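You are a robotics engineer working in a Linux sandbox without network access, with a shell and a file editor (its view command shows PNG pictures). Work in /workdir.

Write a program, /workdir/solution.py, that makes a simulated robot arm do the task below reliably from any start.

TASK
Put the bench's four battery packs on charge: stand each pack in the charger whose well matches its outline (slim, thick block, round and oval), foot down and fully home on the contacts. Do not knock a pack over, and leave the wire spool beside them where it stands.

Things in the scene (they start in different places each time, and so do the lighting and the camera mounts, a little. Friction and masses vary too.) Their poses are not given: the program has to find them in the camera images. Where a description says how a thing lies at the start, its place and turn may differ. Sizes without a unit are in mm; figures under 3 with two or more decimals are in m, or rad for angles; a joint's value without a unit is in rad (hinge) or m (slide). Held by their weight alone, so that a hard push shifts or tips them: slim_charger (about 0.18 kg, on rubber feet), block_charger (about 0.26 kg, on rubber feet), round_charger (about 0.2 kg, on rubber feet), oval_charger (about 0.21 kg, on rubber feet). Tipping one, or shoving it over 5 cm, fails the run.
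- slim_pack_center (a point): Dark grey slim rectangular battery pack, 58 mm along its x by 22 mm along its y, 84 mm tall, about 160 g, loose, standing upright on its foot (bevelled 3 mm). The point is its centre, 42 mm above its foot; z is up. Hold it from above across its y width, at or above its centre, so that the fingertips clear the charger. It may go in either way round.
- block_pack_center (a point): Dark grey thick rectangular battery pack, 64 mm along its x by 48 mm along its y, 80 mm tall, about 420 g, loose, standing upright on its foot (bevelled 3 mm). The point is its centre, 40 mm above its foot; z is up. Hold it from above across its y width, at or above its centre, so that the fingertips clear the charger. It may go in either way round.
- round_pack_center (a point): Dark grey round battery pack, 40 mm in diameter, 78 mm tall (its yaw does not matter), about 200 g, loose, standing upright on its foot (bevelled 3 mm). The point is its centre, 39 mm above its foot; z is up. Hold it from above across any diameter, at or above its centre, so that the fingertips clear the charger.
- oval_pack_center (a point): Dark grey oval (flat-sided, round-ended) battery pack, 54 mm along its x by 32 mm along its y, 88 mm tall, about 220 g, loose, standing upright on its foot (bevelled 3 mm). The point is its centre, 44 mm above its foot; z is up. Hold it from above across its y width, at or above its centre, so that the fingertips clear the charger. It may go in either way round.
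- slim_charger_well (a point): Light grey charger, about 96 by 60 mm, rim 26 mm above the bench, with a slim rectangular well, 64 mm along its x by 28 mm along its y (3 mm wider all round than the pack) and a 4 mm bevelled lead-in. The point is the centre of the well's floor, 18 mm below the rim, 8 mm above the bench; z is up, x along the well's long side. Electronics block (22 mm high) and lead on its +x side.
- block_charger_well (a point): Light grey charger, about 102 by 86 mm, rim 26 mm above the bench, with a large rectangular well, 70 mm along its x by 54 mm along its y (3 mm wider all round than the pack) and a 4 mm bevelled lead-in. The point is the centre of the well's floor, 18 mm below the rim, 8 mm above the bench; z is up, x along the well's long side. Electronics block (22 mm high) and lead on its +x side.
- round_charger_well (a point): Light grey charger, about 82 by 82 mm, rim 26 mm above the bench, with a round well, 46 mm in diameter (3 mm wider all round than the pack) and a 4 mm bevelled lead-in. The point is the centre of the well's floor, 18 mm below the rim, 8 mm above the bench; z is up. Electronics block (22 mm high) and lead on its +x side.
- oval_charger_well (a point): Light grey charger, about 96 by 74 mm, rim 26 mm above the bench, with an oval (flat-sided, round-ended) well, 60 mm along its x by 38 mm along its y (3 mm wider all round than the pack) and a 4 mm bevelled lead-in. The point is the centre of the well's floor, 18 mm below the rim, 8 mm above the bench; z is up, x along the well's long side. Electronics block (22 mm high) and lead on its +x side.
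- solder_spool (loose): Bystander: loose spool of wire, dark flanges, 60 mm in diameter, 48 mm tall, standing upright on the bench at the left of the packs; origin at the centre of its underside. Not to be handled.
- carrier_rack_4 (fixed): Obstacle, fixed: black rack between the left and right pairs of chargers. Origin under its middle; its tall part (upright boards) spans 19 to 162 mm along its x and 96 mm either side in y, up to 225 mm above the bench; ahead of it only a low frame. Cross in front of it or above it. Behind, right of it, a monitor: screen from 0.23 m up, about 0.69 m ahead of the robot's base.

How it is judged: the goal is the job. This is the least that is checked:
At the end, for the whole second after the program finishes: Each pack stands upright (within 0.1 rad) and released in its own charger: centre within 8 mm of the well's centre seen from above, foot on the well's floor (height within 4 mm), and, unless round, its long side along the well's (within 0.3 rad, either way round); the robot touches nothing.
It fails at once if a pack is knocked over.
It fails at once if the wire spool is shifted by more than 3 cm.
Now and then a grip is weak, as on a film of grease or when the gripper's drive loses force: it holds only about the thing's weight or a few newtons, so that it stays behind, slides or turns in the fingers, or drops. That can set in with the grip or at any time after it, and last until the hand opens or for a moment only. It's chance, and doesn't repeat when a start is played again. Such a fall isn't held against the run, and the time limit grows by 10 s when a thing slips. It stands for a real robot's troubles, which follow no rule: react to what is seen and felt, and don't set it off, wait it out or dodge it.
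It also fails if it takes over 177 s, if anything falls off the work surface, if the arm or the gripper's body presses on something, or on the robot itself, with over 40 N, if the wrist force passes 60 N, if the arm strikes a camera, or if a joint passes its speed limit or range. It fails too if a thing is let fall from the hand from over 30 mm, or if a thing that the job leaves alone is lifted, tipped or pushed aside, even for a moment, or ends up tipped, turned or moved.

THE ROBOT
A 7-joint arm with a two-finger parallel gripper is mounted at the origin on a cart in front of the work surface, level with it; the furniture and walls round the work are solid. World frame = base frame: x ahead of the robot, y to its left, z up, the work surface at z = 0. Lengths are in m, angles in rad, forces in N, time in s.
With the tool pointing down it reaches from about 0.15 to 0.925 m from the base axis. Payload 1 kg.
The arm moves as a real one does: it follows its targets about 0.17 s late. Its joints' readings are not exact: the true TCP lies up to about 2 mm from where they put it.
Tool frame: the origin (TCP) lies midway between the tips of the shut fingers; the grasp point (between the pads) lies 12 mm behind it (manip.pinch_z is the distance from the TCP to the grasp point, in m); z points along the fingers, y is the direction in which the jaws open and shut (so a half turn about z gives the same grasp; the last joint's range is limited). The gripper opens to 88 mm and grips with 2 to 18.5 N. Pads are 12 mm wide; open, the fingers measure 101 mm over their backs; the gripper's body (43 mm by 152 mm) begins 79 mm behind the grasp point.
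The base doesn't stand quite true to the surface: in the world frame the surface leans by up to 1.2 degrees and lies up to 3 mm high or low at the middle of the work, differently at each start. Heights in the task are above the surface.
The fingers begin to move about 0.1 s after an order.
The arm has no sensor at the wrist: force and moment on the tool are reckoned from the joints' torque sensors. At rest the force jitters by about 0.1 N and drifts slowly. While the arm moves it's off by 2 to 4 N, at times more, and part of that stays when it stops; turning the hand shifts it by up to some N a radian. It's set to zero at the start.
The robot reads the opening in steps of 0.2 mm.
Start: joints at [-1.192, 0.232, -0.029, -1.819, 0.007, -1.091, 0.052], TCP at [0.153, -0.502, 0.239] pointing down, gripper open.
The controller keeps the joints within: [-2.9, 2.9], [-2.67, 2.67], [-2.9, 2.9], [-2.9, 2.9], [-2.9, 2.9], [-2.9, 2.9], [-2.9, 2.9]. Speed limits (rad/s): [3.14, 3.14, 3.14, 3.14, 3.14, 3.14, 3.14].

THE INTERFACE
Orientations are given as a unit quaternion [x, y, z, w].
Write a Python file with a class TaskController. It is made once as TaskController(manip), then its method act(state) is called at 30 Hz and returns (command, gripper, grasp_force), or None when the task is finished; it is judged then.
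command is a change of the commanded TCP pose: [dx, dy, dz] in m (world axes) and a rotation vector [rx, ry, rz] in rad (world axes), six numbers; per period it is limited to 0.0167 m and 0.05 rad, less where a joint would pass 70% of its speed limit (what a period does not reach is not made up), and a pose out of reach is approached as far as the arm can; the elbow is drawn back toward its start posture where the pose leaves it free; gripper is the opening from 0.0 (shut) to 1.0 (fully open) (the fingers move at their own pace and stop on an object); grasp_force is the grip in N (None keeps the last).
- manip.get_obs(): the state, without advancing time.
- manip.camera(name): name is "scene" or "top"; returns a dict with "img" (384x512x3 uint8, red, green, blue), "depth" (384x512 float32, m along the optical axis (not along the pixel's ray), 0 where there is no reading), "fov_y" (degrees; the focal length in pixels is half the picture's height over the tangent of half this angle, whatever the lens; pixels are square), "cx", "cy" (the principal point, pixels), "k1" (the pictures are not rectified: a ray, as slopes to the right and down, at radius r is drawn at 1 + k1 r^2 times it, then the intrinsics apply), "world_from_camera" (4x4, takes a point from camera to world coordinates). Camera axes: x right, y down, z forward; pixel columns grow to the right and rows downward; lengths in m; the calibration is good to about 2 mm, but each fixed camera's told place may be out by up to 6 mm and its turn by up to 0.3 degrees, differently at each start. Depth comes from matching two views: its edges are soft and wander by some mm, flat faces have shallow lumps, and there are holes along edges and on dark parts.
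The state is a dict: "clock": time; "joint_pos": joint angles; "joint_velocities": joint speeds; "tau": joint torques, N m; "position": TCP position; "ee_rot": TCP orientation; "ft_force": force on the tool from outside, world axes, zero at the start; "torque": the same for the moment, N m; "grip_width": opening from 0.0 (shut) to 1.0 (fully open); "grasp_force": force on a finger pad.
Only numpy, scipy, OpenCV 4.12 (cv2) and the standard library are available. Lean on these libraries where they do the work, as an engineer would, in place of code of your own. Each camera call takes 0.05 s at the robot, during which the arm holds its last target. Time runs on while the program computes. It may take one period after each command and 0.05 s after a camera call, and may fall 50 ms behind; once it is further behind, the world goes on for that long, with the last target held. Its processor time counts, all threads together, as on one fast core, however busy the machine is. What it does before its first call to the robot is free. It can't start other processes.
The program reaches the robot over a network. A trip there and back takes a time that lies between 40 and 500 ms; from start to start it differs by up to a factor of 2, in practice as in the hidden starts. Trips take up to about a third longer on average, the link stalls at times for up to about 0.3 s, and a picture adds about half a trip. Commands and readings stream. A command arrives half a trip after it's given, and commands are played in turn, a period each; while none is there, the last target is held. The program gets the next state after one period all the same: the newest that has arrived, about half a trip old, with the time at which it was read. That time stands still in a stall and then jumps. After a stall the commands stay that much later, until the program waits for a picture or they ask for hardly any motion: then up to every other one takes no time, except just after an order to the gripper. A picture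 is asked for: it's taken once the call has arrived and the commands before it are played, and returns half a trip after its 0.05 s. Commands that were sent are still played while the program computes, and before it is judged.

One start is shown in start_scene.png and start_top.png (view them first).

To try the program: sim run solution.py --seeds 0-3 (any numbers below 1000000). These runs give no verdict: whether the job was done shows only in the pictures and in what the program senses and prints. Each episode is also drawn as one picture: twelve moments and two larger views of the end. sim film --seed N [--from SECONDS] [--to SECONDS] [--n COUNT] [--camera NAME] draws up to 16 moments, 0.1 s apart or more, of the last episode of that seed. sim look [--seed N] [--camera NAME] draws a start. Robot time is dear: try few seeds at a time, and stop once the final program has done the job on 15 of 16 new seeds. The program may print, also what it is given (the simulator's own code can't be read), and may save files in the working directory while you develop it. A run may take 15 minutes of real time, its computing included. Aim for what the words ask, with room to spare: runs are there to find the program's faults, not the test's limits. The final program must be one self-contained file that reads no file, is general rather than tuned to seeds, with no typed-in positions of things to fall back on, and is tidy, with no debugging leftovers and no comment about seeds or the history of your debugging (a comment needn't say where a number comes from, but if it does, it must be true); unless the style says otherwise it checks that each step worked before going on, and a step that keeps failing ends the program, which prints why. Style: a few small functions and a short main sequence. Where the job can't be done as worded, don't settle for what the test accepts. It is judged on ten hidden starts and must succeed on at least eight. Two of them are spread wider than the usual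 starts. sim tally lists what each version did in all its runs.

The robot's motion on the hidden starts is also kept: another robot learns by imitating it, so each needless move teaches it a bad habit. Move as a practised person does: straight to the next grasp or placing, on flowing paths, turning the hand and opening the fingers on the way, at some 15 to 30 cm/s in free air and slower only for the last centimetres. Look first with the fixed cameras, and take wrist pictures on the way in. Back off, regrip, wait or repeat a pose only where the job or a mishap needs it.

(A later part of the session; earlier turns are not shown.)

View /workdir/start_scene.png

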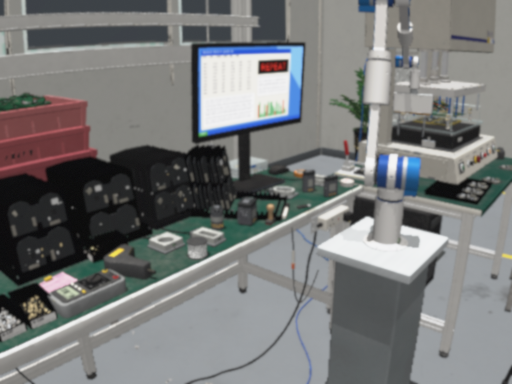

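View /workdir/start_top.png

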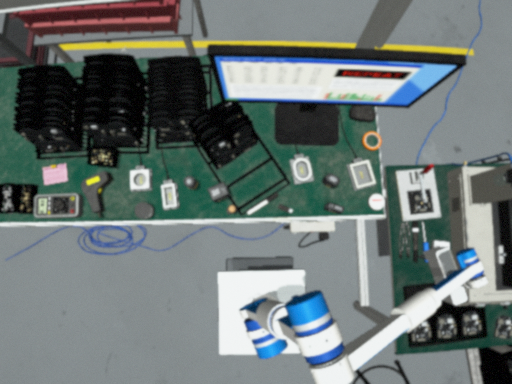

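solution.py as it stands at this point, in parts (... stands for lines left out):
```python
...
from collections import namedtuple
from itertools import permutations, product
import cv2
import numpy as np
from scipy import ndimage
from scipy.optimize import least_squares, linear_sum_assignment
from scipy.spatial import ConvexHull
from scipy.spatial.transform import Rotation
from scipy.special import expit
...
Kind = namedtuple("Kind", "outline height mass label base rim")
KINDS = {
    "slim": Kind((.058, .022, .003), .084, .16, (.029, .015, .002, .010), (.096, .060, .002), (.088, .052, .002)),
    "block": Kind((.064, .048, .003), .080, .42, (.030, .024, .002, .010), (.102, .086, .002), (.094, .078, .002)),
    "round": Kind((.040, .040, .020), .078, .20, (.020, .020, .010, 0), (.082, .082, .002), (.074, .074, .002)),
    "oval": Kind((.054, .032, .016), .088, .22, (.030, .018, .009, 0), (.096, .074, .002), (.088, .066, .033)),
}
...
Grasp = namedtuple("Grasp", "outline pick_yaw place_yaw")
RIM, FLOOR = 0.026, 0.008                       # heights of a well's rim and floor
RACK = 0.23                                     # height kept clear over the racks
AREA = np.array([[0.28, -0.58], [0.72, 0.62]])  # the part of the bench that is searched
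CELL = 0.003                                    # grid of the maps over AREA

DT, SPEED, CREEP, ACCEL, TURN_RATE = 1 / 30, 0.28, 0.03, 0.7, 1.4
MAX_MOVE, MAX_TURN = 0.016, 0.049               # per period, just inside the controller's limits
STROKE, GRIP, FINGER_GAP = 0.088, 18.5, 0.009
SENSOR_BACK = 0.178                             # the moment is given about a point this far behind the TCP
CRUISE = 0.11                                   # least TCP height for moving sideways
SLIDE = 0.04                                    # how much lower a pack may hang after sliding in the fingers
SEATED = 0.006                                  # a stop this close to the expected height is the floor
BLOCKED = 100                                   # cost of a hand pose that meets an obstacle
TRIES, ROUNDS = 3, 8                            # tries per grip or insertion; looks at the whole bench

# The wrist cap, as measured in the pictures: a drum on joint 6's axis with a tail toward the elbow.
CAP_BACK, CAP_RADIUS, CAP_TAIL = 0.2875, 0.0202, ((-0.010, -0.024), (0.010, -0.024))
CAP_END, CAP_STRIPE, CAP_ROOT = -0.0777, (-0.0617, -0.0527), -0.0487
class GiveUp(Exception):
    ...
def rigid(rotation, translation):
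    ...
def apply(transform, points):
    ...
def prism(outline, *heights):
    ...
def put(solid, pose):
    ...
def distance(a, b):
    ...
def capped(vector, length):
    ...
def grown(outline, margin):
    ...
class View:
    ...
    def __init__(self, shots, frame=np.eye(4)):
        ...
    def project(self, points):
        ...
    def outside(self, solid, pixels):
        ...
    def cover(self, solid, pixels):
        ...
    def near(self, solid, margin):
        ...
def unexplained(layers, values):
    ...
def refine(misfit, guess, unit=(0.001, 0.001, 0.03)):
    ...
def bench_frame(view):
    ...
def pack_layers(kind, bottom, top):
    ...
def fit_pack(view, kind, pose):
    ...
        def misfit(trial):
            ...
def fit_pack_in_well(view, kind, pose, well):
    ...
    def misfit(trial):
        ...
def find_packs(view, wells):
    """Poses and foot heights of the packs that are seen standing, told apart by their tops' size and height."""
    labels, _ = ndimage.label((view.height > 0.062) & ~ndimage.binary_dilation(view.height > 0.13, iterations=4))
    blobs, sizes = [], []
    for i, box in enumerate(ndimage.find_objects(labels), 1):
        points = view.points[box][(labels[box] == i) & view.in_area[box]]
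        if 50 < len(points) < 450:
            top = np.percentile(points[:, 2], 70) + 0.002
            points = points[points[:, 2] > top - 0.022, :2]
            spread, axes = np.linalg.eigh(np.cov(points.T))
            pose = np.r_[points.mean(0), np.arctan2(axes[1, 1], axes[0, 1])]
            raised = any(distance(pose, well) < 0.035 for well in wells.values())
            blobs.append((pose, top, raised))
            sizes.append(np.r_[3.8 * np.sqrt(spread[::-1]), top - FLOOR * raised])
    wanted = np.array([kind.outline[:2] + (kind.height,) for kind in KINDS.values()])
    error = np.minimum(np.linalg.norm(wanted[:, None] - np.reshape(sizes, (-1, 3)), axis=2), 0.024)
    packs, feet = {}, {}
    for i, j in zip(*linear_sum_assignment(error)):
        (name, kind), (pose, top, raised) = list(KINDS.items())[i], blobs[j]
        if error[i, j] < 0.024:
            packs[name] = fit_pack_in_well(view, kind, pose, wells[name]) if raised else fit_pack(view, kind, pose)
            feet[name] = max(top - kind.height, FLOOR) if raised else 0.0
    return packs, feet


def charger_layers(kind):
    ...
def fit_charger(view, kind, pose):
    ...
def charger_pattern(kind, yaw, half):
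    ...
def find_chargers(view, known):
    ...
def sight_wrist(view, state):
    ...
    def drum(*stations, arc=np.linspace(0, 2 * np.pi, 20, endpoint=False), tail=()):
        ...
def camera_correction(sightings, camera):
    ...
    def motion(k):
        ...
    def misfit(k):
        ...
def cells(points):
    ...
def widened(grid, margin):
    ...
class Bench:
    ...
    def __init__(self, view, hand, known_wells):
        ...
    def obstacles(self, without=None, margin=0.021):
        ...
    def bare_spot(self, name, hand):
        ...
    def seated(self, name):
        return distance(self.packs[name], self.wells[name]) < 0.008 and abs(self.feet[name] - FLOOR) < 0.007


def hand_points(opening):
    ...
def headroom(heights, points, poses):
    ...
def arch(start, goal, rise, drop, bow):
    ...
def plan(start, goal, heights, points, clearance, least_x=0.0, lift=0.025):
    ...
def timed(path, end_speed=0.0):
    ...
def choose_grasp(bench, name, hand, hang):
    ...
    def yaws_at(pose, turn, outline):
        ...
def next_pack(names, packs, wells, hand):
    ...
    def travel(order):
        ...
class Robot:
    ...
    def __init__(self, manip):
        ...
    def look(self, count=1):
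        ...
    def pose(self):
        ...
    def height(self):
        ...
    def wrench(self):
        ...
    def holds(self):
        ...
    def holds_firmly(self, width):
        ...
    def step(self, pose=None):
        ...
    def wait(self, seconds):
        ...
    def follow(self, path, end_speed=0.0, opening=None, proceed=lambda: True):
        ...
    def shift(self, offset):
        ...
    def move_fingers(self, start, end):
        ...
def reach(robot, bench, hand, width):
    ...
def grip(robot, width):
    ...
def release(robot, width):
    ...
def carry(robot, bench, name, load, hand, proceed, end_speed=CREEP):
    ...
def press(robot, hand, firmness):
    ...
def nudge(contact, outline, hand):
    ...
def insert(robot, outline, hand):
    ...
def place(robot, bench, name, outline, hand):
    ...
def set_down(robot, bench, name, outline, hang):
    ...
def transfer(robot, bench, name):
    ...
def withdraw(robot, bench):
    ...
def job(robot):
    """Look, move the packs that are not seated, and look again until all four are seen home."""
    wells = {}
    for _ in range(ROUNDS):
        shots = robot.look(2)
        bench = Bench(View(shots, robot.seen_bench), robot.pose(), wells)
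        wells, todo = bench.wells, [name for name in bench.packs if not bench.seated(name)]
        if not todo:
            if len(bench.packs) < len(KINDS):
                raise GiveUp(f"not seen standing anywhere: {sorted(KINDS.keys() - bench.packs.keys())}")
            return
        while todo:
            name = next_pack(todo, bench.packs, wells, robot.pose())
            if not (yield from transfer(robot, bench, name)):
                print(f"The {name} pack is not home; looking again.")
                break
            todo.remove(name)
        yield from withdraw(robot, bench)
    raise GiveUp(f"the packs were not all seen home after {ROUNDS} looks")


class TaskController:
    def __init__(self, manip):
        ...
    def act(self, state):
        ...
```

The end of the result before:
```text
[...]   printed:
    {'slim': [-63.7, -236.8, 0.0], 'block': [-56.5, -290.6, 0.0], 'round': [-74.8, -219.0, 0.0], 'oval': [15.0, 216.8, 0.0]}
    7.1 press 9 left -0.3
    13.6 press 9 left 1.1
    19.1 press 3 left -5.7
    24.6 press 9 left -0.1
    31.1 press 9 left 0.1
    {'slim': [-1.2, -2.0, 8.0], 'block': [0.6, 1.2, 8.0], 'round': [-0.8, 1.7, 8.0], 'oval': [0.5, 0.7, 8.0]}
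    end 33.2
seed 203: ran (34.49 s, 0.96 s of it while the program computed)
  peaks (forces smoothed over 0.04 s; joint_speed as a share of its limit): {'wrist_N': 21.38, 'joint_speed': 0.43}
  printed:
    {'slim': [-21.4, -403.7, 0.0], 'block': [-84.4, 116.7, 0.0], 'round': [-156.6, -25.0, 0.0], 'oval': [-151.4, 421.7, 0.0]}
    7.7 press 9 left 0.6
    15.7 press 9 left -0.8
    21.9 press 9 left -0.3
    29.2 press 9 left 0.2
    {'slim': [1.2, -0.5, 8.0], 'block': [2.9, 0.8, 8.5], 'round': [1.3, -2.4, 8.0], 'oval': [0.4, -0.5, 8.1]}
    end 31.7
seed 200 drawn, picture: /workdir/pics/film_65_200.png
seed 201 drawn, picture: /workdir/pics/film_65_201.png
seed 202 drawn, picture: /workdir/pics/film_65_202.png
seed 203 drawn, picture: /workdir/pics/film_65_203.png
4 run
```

```bash
cd /workdir && cat tr.py ct.py; ls runs | tail -4
```

View /workdir/pics/film_65_201.png

```text
from solution import *
import pickle,sys,glob
np.set_printoptions(precision=1,suppress=True,linewidth=170,floatmode='fixed')
L=pickle.load(open(sorted(glob.glob('runs/*'))[int(sys.argv[1])],'rb'))
for st,c,p,h,B in L['log'][::int(sys.argv[4]) if len(sys.argv)>4 else 1]:
    if float(sys.argv[2])<=st['clock']<=float(sys.argv[3]) and c is not None:
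        f=st['ft_force']; m=st['torque']-np.cross([0,0,-.175],f); Bi=np.linalg.inv(B)
        print('%.2f'%st['clock'],apply(Bi,st['position'])*1e3,'cz %.1f'%(apply(Bi,p)[2]*1e3),'F',f,'lat',m*1e3,'w %.1f/%.0f g %.1f'%(st['grip_width']*88,c[1]*88,st['grasp_force']),h or '')
from solution import *
import pickle,glob,sys
np.set_printoptions(precision=1,suppress=True,linewidth=190)
for f in sorted(glob.glob('runs/*'))[int(sys.argv[1]):]:
    L=pickle.load(open(f,'rb')); log=L['log']; v=View([s[1] for s in L['shots'][:2]],L['seen']); C=find_chargers(v,{}); P,_=find_packs(View(L['final'],L['seen']),C)
    W=np.array([np.r_[s['ft_force'],s['torque']] for s,*_ in log]); g=np.array([s['grasp_force'] for s,*_ in log]); w=np.array([s['grip_width'] for s,*_ in log])*88
    print(f,'weak',[round(log[i][0]['clock'],1) for i in range(3,len(g)-1) if g[i-1]>17>g[i] and log[i][1] is not None and log[i][1][1]==0],{n:round(np.degrees((P[n][2]-C[n][2]))) for n in P if n!='round'})
    last=-99
    for i in range(20,len(log)-6):
        s,c,p,_,B=log[i]; q=apply(np.linalg.inv(B),s['position']); n=min(C,key=lambda n:distance(C[n],q))
        if W[i,2]-np.median(W[i-12:i-3,2])>8 and i>last+25 and distance(C[n],q)<.02 and q[2]>KINDS[n].height/2+.004+.007:
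            last=i; d=W[i+1:i+5].mean(0)-np.median(W[i-7:i-3],0); t=(np.array([-d[4],d[3]])-(.178+q[2]-.017)*d[:2])/d[2]
            print('   ',n,round(s['clock'],1),'w',w[i].round(1),'touch',put(np.r_[t,0],(0,0,-C[n][2]))[:2]*1e3,'tcp-well',put(np.r_[q[:2]-C[n][:2],0],(0,0,-C[n][2]))[:2]*1e3,'final',put(np.r_[P[n][:2]-C[n][:2],0],(0,0,-C[n][2]))[:2]*1e3,'wellyaw',round(np.degrees(C[n][2])),C[n][:2]*100)
r023_233354.pkl
r024_248580.pkl
r025_239841.pkl
r026_284796.pkl
```

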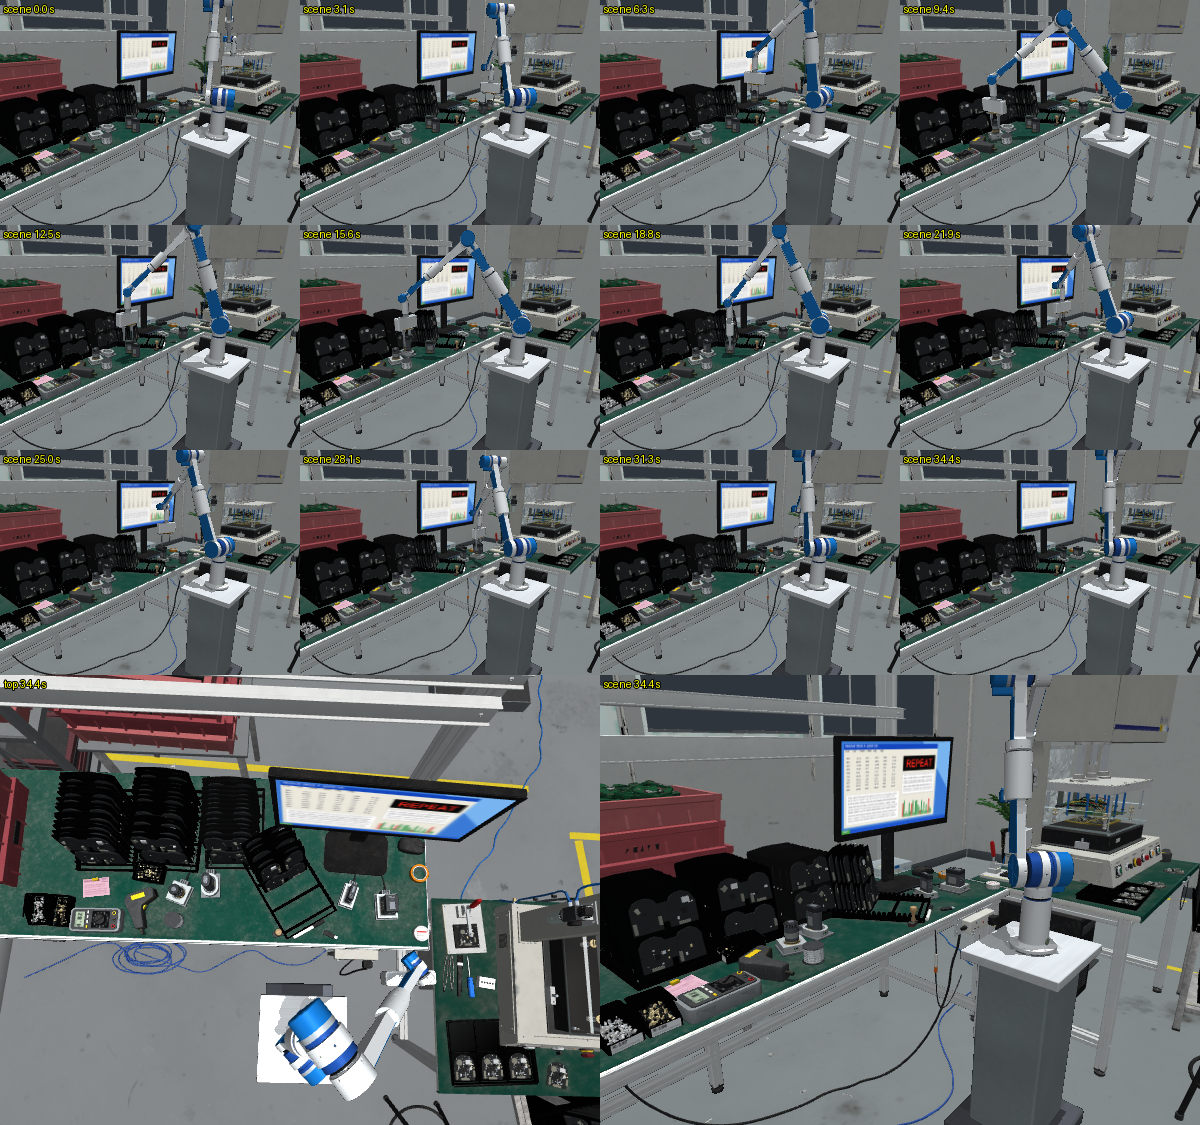

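```bash
cd /workdir && python ct.py -4; python tr.py -3 15.2 17.6 2
```

```text
runs/r023_233354.pkl weak [] {'slim': -4, 'block': 2, 'oval': 9}
    oval 16.6 w 31.8 touch [14.1 -0.6] tcp-well [-0.3 -0.5] final [ 0.5 -0.5] wellyaw 3 [55.4 37.3]
runs/r024_248580.pkl weak [] {'slim': 1, 'block': 0, 'oval': 5}
runs/r025_239841.pkl weak [] {'slim': -3, 'block': 2, 'oval': -4}
runs/r026_284796.pkl weak [17.2] {'slim': 1, 'block': 0, 'oval': -19}
15.27 [528.9 252.4  50.5] cz 56.1 F [ 0.3 -1.1 -0.3] lat [177.8  38.3 182.7] w 55.1/72 g 0.0 
15.33 [528.7 252.4  50.4] cz 63.7 F [ 0.1 -1.0  0.3] lat [141.9  58.1 159.9] w 58.7/72 g 0.0 
15.41 [528.6 252.4  50.3] cz 74.4 F [ 0.3 -1.0  0.2] lat [159.8  95.4 143.6] w 59.8/72 g 0.0 
15.45 [528.6 252.4  50.4] cz 88.3 F [ 0.2 -0.9  0.1] lat [141.3  60.2 131.3] w 61.9/72 g 0.0 
15.53 [528.5 252.3  50.5] cz 103.6 F [ 0.4 -0.8  0.1] lat [129.5  83.2 120.8] w 68.3/72 g 0.0 
15.60 [528.3 252.1  50.8] cz 116.2 F [ 0.4 -0.6  0.2] lat [121.9 136.2 100.6] w 71.1/72 g 0.0 
15.68 [527.8 251.9  52.9] cz 125.2 F [ 0.2 -0.5  0.3] lat [ 95.2 143.0  63.7] w 71.8/72 g 0.0 
15.74 [527.7 251.8  58.1] cz 129.1 F [ 0.5 -0.5 -1.2] lat [ 62.9 -40.3  75.7] w 71.9/72 g 0.0 
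15.81 [527.8 251.9  66.7] cz 130.8 F [ 0.6  0.1 -1.8] lat [ -58.8 -148.5  -28.1] w 71.9/40 g 0.0 
15.86 [528.1 252.0  75.2] cz 131.0 F [ 0.8 -0.4 -1.7] lat [ 18.1 -91.1  27.2] w 71.9/40 g 0.0 
15.93 [528.5 252.2  90.2] cz 130.3 F [ 0.0 -0.3 -0.9] lat [  28.7 -114.1   48.0] w 71.9/40 g 0.0 
15.98 [528.7 252.4 100.5] cz 129.2 F [-0.4 -0.4  0.2] lat [ 73.4 -62.4  95.4] w 71.9/40 g 0.0 
16.07 [527.9 251.8 116.8] cz 127.9 F [-0.6  0.9 -0.3] lat [-149.9 -225.8 -140.3] w 71.9/40 g 0.0 
16.14 [525.6 252.5 124.9] cz 126.6 F [-0.1 -0.5 -0.2] lat [  60.6 -115.0   65.5] w 71.9/40 g 0.0 
16.20 [523.0 253.4 129.4] cz 125.2 F [ 0.9 -0.3  0.1] lat [54.7 95.6 56.9] w 70.7/40 g 0.0 
16.27 [518.0 253.8 131.8] cz 123.9 F [0.7 0.6 0.5] lat [ -89.4  143.4 -104.4] w 61.9/40 g 0.0 
16.34 [510.8 254.0 132.3] cz 122.6 F [ 1.1 -0.8 -0.5] lat [137.5  90.8 131.0] w 48.8/40 g 0.0 
16.40 [504.7 254.3 131.9] cz 121.3 F [ 0.8 -1.0 -0.6] lat [171.3  33.2 168.6] w 42.6/40 g 0.0 
16.47 [497.5 254.7 131.0] cz 120.0 F [ 0.8  0.5 -0.7] lat [-63.9  25.8 -69.6] w 40.7/40 g 0.0 
16.54 [489.2 255.2 129.7] cz 118.6 F [-0.1 -0.6 -0.3] lat [112.9 -46.9  72.4] w 40.1/40 g 0.0 
16.60 [482.8 255.5 128.6] cz 116.9 F [-0.1  0.0  0.1] lat [-10.3   4.9 -33.6] w 40.0/40 g 0.0 
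16.68 [474.5 256.0 127.2] cz 114.8 F [ 0.7 -0.5  0.4] lat [ 33.4 171.0 137.3] w 40.0/40 g 0.0 
16.73 [468.1 256.4 126.0] cz 111.8 F [0.8 0.1 0.4] lat [-39.4 185.1  57.5] w 40.0/40 g 0.0 
16.80 [460.7 256.8 124.7] cz 107.1 F [ 0.1 -0.3 -0.8] lat [139.7 -76.2  39.7] w 40.0/40 g 0.0 
16.87 [453.4 257.3 123.4] cz 97.9 F [ 0.3  0.0 -0.5] lat [ 66.4 -15.5  53.8] w 40.0/40 g 0.0 
16.94 [445.1 257.8 121.8] cz 84.6 F [ 0.7 -0.4  0.6] lat [ -9.6 166.3 127.7] w 40.0/40 g 0.0 
16.99 [439.6 258.1 120.7] cz 69.7 F [ 0.8 -0.3 -0.4] lat [ 79.3 105.7 136.5] w 40.0/40 g 0.0 
17.05 [433.3 258.5 119.2] cz 57.4 F [-0.1 -0.3  0.3] lat [-0.1  5.8 -3.8] w 40.0/40 g 0.0 
17.13 [425.3 259.0 116.4] cz 48.2 F [ 0.8 -0.5 -0.0] lat [109.0 138.8 201.1] w 40.0/40 g 0.0 
17.21 [419.8 258.9 112.5] cz 42.2 F [ 0.5 -1.1  0.0] lat [189.6  89.6 153.9] w 40.0/40 g 0.0 
17.27 [416.7 259.1 107.8] cz 39.7 F [-0.3 -0.2  0.1] lat [ 58.4 -44.3 -15.5] w 40.0/40 g 0.0 
17.32 [414.3 260.1 100.3] cz 38.5 F [ 0.0 -0.4  0.9] lat [-18.4  43.7  52.9] w 40.0/40 g 0.0 
17.41 [412.0 261.0  85.2] cz 38.5 F [-0.1  0.0  0.3] lat [-46.1  12.8 -11.6] w 40.0/40 g 0.0 
17.46 [411.3 260.8  75.5] cz 38.5 F [-0.3  0.4  0.2] lat [-110.4  -27.0  -47.4] w 40.0/34 g 0.0 
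17.54 [410.5 260.4  61.1] cz 38.5 F [-0.2  0.1 -0.8] lat [ 40.1 -22.6 -32.0] w 40.0/29 g 0.0 
17.60 [410.1 260.2  53.4] cz 38.5 F [-0.5 -0.1 -0.1] lat [ -7.7 -56.8 -73.4] w 40.0/24 g 0.0
```

```bash
cd /workdir && python tr.py -4 15.6 17.4 2; cat > z.py <<'E'
from solution import *
import pickle,glob,sys
rows=[]
for f in sorted(glob.glob('runs/*'))[int(sys.argv[1]):]:
    L=pickle.load(open(f,'rb')); v=View([s[1] for s in L['shots'][:2]],L['seen']); C=find_chargers(v,{}); P0,_=find_packs(v,C); vf=View(L['final'],L['seen']); P,_=find_packs(vf,C)
    row=[]
    for n in sys.argv[2].split(','):
      for view,pose,sol in ((v,P0[n],prism(KINDS[n].outline,KINDS[n].height-.003)),(v,C[n],prism(grown(KINDS[n].outline,.005),RIM)),(vf,P[n],prism(KINDS[n].outline,KINDS[n].height+.005))):
        pts=view.project(put(sol,pose)); c=pts.mean(0).astype(int)-24
        im=np.uint8(np.clip((view.img[c[1]:c[1]+48,c[0]:c[0]+48]/255)**.6*255,0,255)); im=cv2.resize(im,None,fx=6,fy=6,interpolation=cv2.INTER_CUBIC)
        for p in (pts-c+.5)*6: cv2.circle(im,tuple(np.int32(p).tolist()),1,(255,0,0),-1)
        row.append(im)
    rows.append(np.hstack(row))
cv2.imwrite('a.png',np.vstack(rows)[...,::-1])
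E
python z.py -4 oval
```

View /workdir/a.png

```text
15.66 [554.0 371.4  75.8] cz 63.5 F [ 0.4  0.7 -2.0] lat [-201.3  117.5  -12.0] w 31.8/0 g 18.5 
15.72 [554.2 371.8  73.6] cz 61.5 F [ 0.4  1.2 -1.7] lat [-317.7  121.8  -17.1] w 31.8/0 g 18.5 
15.78 [554.3 372.0  72.1] cz 59.5 F [ 0.4  1.2 -1.3] lat [-305.3  115.3  -10.6] w 31.8/0 g 18.5 
15.78 [554.3 372.0  72.1] cz 57.6 F [ 0.4  1.2 -1.3] lat [-305.3  115.3  -10.6] w 31.8/0 g 18.5 
15.78 [554.3 372.0  72.1] cz 56.1 F [ 0.4  1.2 -1.3] lat [-305.3  115.3  -10.6] w 31.8/0 g 18.5 
15.99 [554.0 372.2  65.3] cz 54.8 F [-0.2  1.3 -0.5] lat [-270.6  -72.9   22.3] w 31.8/0 g 18.5 
16.06 [553.8 372.1  63.9] cz 53.8 F [-0.5  1.4 -0.4] lat [-306.1 -165.9   40.4] w 31.8/0 g 18.5 
16.12 [553.9 372.2  63.0] cz 53.0 F [-0.4  1.1 -0.5] lat [-247.7 -129.9   39.8] w 31.8/0 g 18.5 
16.19 [554.1 372.3  61.9] cz 52.3 F [-0.3  1.3 -0.7] lat [-296.8 -110.6   46.3] w 31.8/0 g 18.5 
16.24 [554.1 372.3  60.6] cz 51.6 F [-0.2  0.9 -0.9] lat [-209.7  -57.2   10.9] w 31.8/0 g 18.5 
16.32 [553.9 372.2  58.6] cz 51.0 F [ 0.0  1.0 -0.6] lat [-233.8    7.8    2.1] w 31.8/0 g 18.5 
16.39 [553.9 372.2  56.7] cz 50.3 F [ 0.3  1.1 -0.4] lat [-236.3   98.0   -6.8] w 31.8/0 g 18.5 
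16.46 [553.8 372.1  55.4] cz 49.6 F [0.6 0.9 0.2] lat [-170.6  206.6  -36.2] w 31.8/0 g 18.5 
16.52 [553.8 372.2  55.3] cz 54.3 F [-1.8 -0.0  5.8] lat [-216.4   33.6  -23.6] w 31.8/35 g 18.5 
16.57 [553.9 372.2  55.3] cz 54.3 F [-2.6 -0.4  7.8] lat [-233.6  121.4  -47.3] w 31.8/40 g 18.5 
16.63 [553.9 372.2  55.3] cz 54.3 F [-3.7 -0.9 11.0] lat [-288.0  131.4  -36.4] w 31.8/45 g 18.5 
16.73 [553.9 372.2  55.2] cz 54.3 F [-4.9 -1.5 14.2] lat [-292.8  165.6  -53.1] w 31.8/50 g 18.5 
16.78 [553.9 372.2  55.2] cz 56.8 F [-5.7 -1.8 16.2] lat [-305.6  141.0  -58.7] w 31.8/50 g 18.5 
16.84 [553.9 372.2  55.2] cz 60.6 F [-5.9 -1.9 16.8] lat [-317.3  143.3  -60.9] w 31.8/50 g 18.5 
16.93 [554.3 372.5  55.0] cz 68.2 F [0.7 0.9 1.6] lat [-148.6  104.7  -10.4] w 32.5/50 g 0.0 
16.99 [554.3 372.5  54.4] cz 78.8 F [0.5 0.5 1.0] lat [-72.2 147.0 -25.9] w 36.3/50 g 0.0 
17.06 [553.9 372.2  54.3] cz 92.6 F [0.4 0.7 1.3] lat [-112.1  138.6  -28.8] w 41.2/50 g 0.0 
17.12 [553.6 371.9  54.2] cz 107.2 F [0.4 0.7 1.3] lat [-129.9  118.9  -22.1] w 46.2/50 g 0.0 
17.18 [553.4 371.7  54.4] cz 118.9 F [0.3 0.8 1.2] lat [-169.8  106.5  -18.8] w 48.8/50 g 0.0 
17.26 [553.0 371.5  55.8] cz 126.8 F [0.5 0.7 0.5] lat [-156.7  137.8  -27.9] w 49.7/50 g 0.0 
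17.32 [552.9 371.4  60.2] cz 130.6 F [0.1 0.3 0.3] lat [-70.9  42.5   0.5] w 49.9/40 g 0.0 
17.38 [553.0 371.5  65.7] cz 131.1 F [-0.1 -0.0 -0.3] lat [ 14.7 -34.1  10.2] w 50.0/40 g 0.0
```

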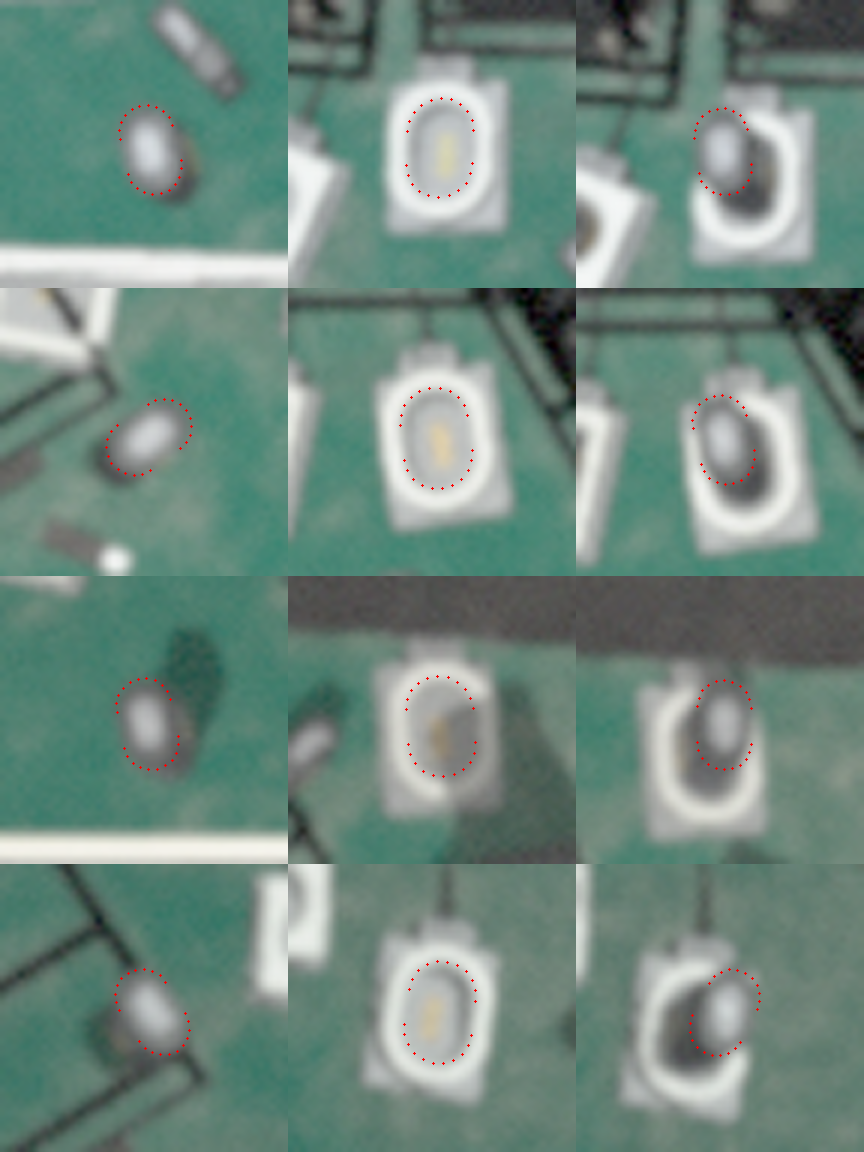

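```bash
cd /workdir && cat > f.py <<'E'
import re,pickle,glob,numpy as np
src=open('solution.py').read().replace("max(top - kind.height, FLOOR) if raised","(top - kind.height) if raised")
exec(src)
np.set_printoptions(precision=1,suppress=True,linewidth=190)
for f in sorted(glob.glob('runs/*'))[8:]:
    L=pickle.load(open(f,'rb'))
    try:
        v=View([s[1] for s in L['shots'][:2]],L['seen']); C=find_chargers(v,{}); P0,F0=find_packs(v,C); P,F=find_packs(View(L['final'],L['seen']),C)
    except Exception as e: print(f,e); continue
    log=L['log']; ev=[]
    z=np.array([apply(np.linalg.inv(B),s['position']) for s,c,p,_,B in log]); g=np.array([s['grasp_force'] for s,*_ in log])
    on=None
    for i in range(1,len(g)):
        if g[i-1]<15<=g[i]: on=z[i,2]
        if g[i-1]>=15>g[i] and on is not None:
            n=min(C,key=lambda n:distance(C[n],z[i]))
            if distance(C[n],z[i])<.02: ev.append(n[0]+'%.1f'%((z[i-1,2]-on-FLOOR)*1e3))
    print(f,np.array([F.get(n,np.nan)-FLOOR for n in KINDS])*1e3,ev)
E
python f.py; sim tally | tail -3
```

```text
runs/r008_254222.pkl [-1.5 -0.   0.4  1.3] ['s2.5', 'b1.0', 'r-0.6', 'o0.1']
runs/r009_251996.pkl [-2.  -1.3 -2.8  1.2] ['b0.0', 'o0.7', 's0.3', 'r0.0']
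runs/r010_293411.pkl [-3.3 -0.7 -0.6 -2.4] ['r0.3', 's1.2', 'b-0.1', 'o0.2']
runs/r011_282609.pkl [-2.8 -0.6 -0.7 -0.9] ['o-0.3', 'b-0.5', 's0.3', 'r0.9']
runs/r012_231231.pkl [-6.1 -2.5 -1.4 -2.9] ['s-1.4', 'o0.7', 'b-0.3', 'r1.3']
runs/r013_261032.pkl [-1.5  0.8  1.5 -2.6] ['s0.1', 'o-0.1', 'b0.4', 'r3.0']
runs/r014_250837.pkl [-2.4 -0.5 -1.  -2.3] ['o-1.7', 's-0.1', 'b-0.0', 'r-0.3']
runs/r015_262589.pkl [-4.4 -1.8  0.5 -0.1] ['o0.2', 's-1.3', 'b0.4', 'r1.1']
runs/r016_229183.pkl [-3.3  0.1 -1.5  0.8] ['r0.4', 's0.4', 'b0.4', 'o0.5']
runs/r017_249095.pkl [-4.2  1.1 -1.4 -1.6] ['o0.6', 's0.4', 'b0.0', 'r0.9']
runs/r018_271136.pkl [-3.5  0.7  0.  -0.4] ['r-0.1', 'b-0.7', 'o0.0', 's0.8']
runs/r019_265219.pkl [-2.3 -1.3  0.6  nan] ['r0.5', 'b0.3', 'o4.2', 's0.1']
runs/r020_276810.pkl [-2.6 -0.6  0.3 -0.3] ['s0.5', 'o0.6', 'r-4.1', 'b0.8']
runs/r021_265219.pkl [-1.7 -1.  -0.1 -0.4] ['r0.3', 'b-4.1', 'o1.4', 's0.5']
runs/r022_276810.pkl [-0.6  0.3 -0.7  0.2] ['o1.4', 's-3.2', 'r-1.2', 'b0.8']
runs/r023_233354.pkl [-0.9  0.6 -2.   0.7] ['r-0.2', 'o5.7', 's0.6', 'b0.6']
runs/r024_248580.pkl [-3.  -1.5 -1.6 -2.3] ['r0.3', 'o0.3', 's0.4', 'b0.0']
runs/r025_239841.pkl [-3.   0.5 -2.7  0.1] ['b0.5', 's-0.9', 'r-0.4', 'o0.2']
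runs/r026_284796.pkl [-4.7 -0.4 -1.8 -1.7] ['r-0.4', 'o1.0', 'b-0.2', 's0.0']
version 10, dev2.py: 2 runs, on seeds 104-105; peak wrist force 33 N, highest fall 1 mm, largest shift of a thing to be left alone 0 mm
version 11, dev.py: 4 runs, on seeds 200-203; peak wrist force 27 N, highest fall 0 mm, largest shift of a thing to be left alone 0 mm
The program as it stands hasn't run.
```

```bash
cd /workdir && python - <<'E'
s=open('solution.py').read()
def r(a,b):
    global s
    assert s.count(a)==1,a
    s=s.replace(a,b)
r("SEATED = 0.006                                  # a stop this close to the expected height is the floor","SEATED = 0.004                                  # a foot this close to the well's floor counts as home")
r("abs(self.feet[name] - FLOOR) < 0.007","abs(self.feet[name] - FLOOR) < SEATED")
r("""bench.packs.keys())}")
            return
""","""bench.packs.keys())}")
            print("All four packs are seen home.")
            return
""")
open('solution.py','w').write(s)
E
cat solution.py hook.py > dev.py; sim run solution.py --seeds 204-207
```

```text
seed 204: ran (33.63 s, 0.89 s of it while the program computed)
  peaks (forces smoothed over 0.04 s; joint_speed as a share of its limit): {'wrist_N': 18.77, 'joint_speed': 0.41}
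  printed:
    All four packs are seen home.
seed 205: ran (35.98 s, 0.92 s of it while the program computed)
  peaks (forces smoothed over 0.04 s; joint_speed as a share of its limit): {'wrist_N': 27.49, 'joint_speed': 0.34}
  printed:
    All four packs are seen home.
seed 206: ran (31.47 s, 0.9 s of it while the program computed)
  peaks (forces smoothed over 0.04 s; joint_speed as a share of its limit): {'wrist_N': 14.96, 'joint_speed': 0.35}
  printed:
    All four packs are seen home.
seed 207: ran (35.89 s, 0.94 s of it while the program computed)
  peaks (forces smoothed over 0.04 s; joint_speed as a share of its limit): {'wrist_N': 17.13, 'joint_speed': 0.44}
  printed:
    All four packs are seen home.
seed 204 drawn, picture: /workdir/pics/film_69_204.png
seed 205 drawn, picture: /workdir/pics/film_69_205.png
seed 206 drawn, picture: /workdir/pics/film_69_206.png
seed 207 drawn, picture: /workdir/pics/film_69_207.png
4 run
```

```bash
cd /workdir && sim run solution.py --seeds 208-211
```

```text
seed 208: ran (34.18 s, 0.97 s of it while the program computed)
  peaks (forces smoothed over 0.04 s; joint_speed as a share of its limit): {'wrist_N': 17.84, 'joint_speed': 0.46}
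  printed:
    All four packs are seen home.
seed 209: ran (30.97 s, 0.92 s of it while the program computed)
  peaks (forces smoothed over 0.04 s; joint_speed as a share of its limit): {'wrist_N': 14.55, 'joint_speed': 0.43}
  printed:
    All four packs are seen home.
seed 210: ran (94.07 s, 5.32 s of it while the program computed)
  peaks (forces smoothed over 0.04 s; joint_speed as a share of its limit): {'wrist_N': 22.84, 'joint_speed': 0.29}
  printed:
    The slim pack is not home; looking again.
    The slim pack is not home; looking again.
    The slim pack is not home; looking again.
    The slim pack is not home; looking again.
    The slim pack is not home; looking again.
    The slim pack is not home; looking again.
    The slim pack is not home; looking again.
    The slim pack is not home; looking again.
    Stopped: the packs were not all seen home after 8 looks
seed 211: ran (31.27 s, 0.92 s of it while the program computed)
  peaks (forces smoothed over 0.04 s; joint_speed as a share of its limit): {'wrist_N': 16.37, 'joint_speed': 0.51}
  printed:
    All four packs are seen home.
seed 208 drawn, picture: /workdir/pics/film_73_208.png
seed 209 drawn, picture: /workdir/pics/film_73_209.png
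seed 210 drawn, picture: /workdir/pics/film_73_210.png
seed 211 drawn, picture: /workdir/pics/film_73_211.png
4 run
```

View /workdir/pics/film_73_210.png

```bash
cd /workdir && cat off.py dump.py; sim look --seed 210 --camera top
```

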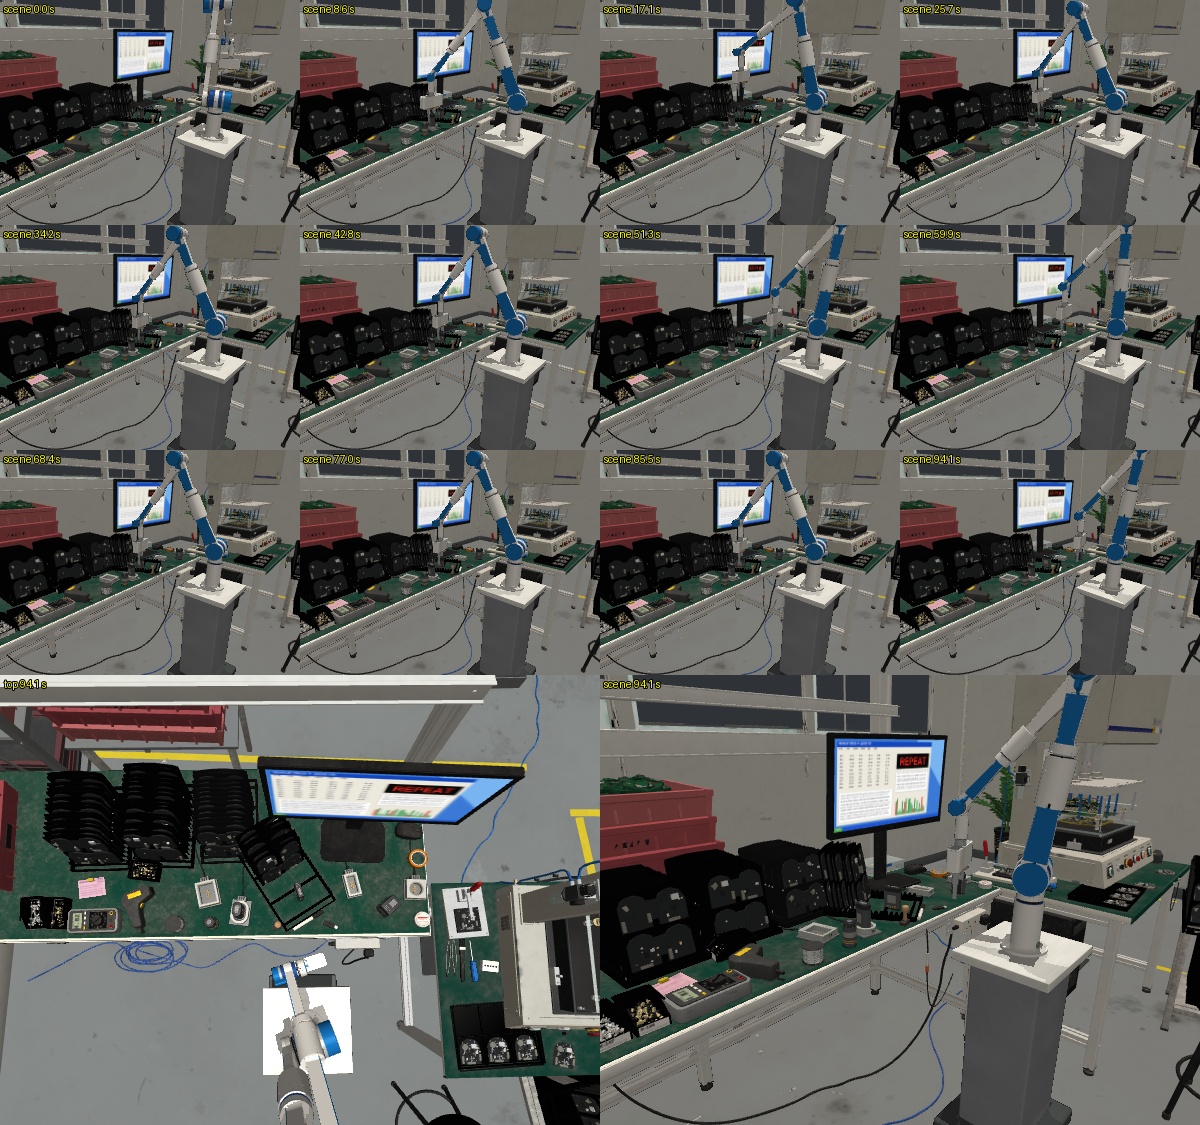

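```text
from solution import *
import pickle,glob,time
np.set_printoptions(precision=1,suppress=True,linewidth=190)
for f in sorted(glob.glob('starts/*')):
    sh,o=pickle.load(open(f,'rb')); t=time.process_time()
    v=View(sh); B=bench_frame(v); v=View(sh,B); b=Bench(v,np.r_[o['position'],-1.3],{}); out=[]; t=time.process_time()-t; t1=time.process_time()
    for n in KINDS:
        g=choose_grasp(b,n,np.array([0,0,0,-1.]),KINDS[n].height/2-.004)
        if g.outline!=KINDS[n].outline or g.place_yaw is None: out.append((n,g))
    print(f[7:13],len(b.packs),round(t,2),round((time.process_time()-t1)/4,3),out)
for f in sorted(glob.glob('runs/*')):
    L=pickle.load(open(f,'rb')); C=find_chargers(View([s[1] for s in L['shots'][:2]],L['seen']),{}); v=View(L['final'],L['seen'])
    P,F=find_packs(v,C); print(f,{n:np.r_[(P[n]-C[n])[:2],F[n]]*1e3 for n in P})
import pickle
class TaskController:
    def __init__(s, m):
        sh=[m.camera('top') for _ in range(2)]; key=round(sh[0]['world_from_camera'][0,3]*1e6); print(key)
        pickle.dump((sh,m.get_obs()),open(f'/workdir/starts/{key}.pkl','wb'))
    def act(s,st): return None
picture: /workdir/pics/look_1.png
```

```bash
cd /workdir && sim run dump.py --seeds 210 | head -5; cat > q.py <<'E'
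from solution import *
import pickle,glob,os
np.set_printoptions(precision=3,suppress=True,linewidth=190)
f=max(glob.glob('starts/*'),key=os.path.getmtime); print(f)
sh,o=pickle.load(open(f,'rb'))
v=View(sh); B=bench_frame(v); v=View(sh,B); b=Bench(v,np.r_[o['position'],-1.3],{})
print(b.packs,b.wells,sep='\n')
for n in KINDS: print(n,choose_grasp(b,n,np.array([0,0,0,-1.]),KINDS[n].height/2-.004))
print(b.bare_spot('slim',b.packs['slim']))
im=np.uint8(np.clip((v.img/255)**.6*255,0,255))[90:240,150:400]
im=cv2.resize(im,None,fx=5,fy=5,interpolation=cv2.INTER_CUBIC)
h=cv2.applyColorMap(np.uint8(np.clip(b.obstacles(None,0)/.25,0,1)*255),cv2.COLORMAP_JET)[::-1,::-1]
h=cv2.resize(h,None,fx=1250/h.shape[1],fy=1250/h.shape[1],interpolation=cv2.INTER_NEAREST)
cv2.imwrite('a.png',np.vstack([im[...,::-1],h]))
E
python q.py
```

View /workdir/a.png

```text
seed 210: ran (1.82 s)
  peaks (forces smoothed over 0.04 s; joint_speed as a share of its limit): {'wrist_N': 0.01, 'joint_speed': 0.0}
  printed:
    253088
1 run
starts/253088.pkl
{'slim': array([0.504, 0.067, 2.828]), 'block': array([ 0.437, -0.318,  2.269]), 'round': array([ 0.385,  0.33 , -2.93 ]), 'oval': array([ 0.38 , -0.237,  1.683])}
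{'slim': array([ 0.527, -0.192,  0.22 ]), 'block': array([0.501, 0.354, 0.218]), 'round': array([ 0.506, -0.435, -1.614]), 'oval': array([ 0.427,  0.231, -0.134])}
slim Grasp(outline=(0.058, 0.026799999999999997, 0.003), pick_yaw=np.float64(0.08609662944208107), place_yaw=None)
block Grasp(outline=(0.064, 0.048, 0.003), pick_yaw=np.float64(-0.872370699584367), place_yaw=np.float64(0.2183335695172148))
round Grasp(outline=(0.04, 0.04, 0.02), pick_yaw=np.float64(-1.0976652668062834), place_yaw=np.float64(-1.0900976015865964))
oval Grasp(outline=(0.054, 0.032, 0.016), pick_yaw=np.float64(-1.4589825157225367), place_yaw=np.float64(-0.13443823993893847))
[0.472 0.017]
```

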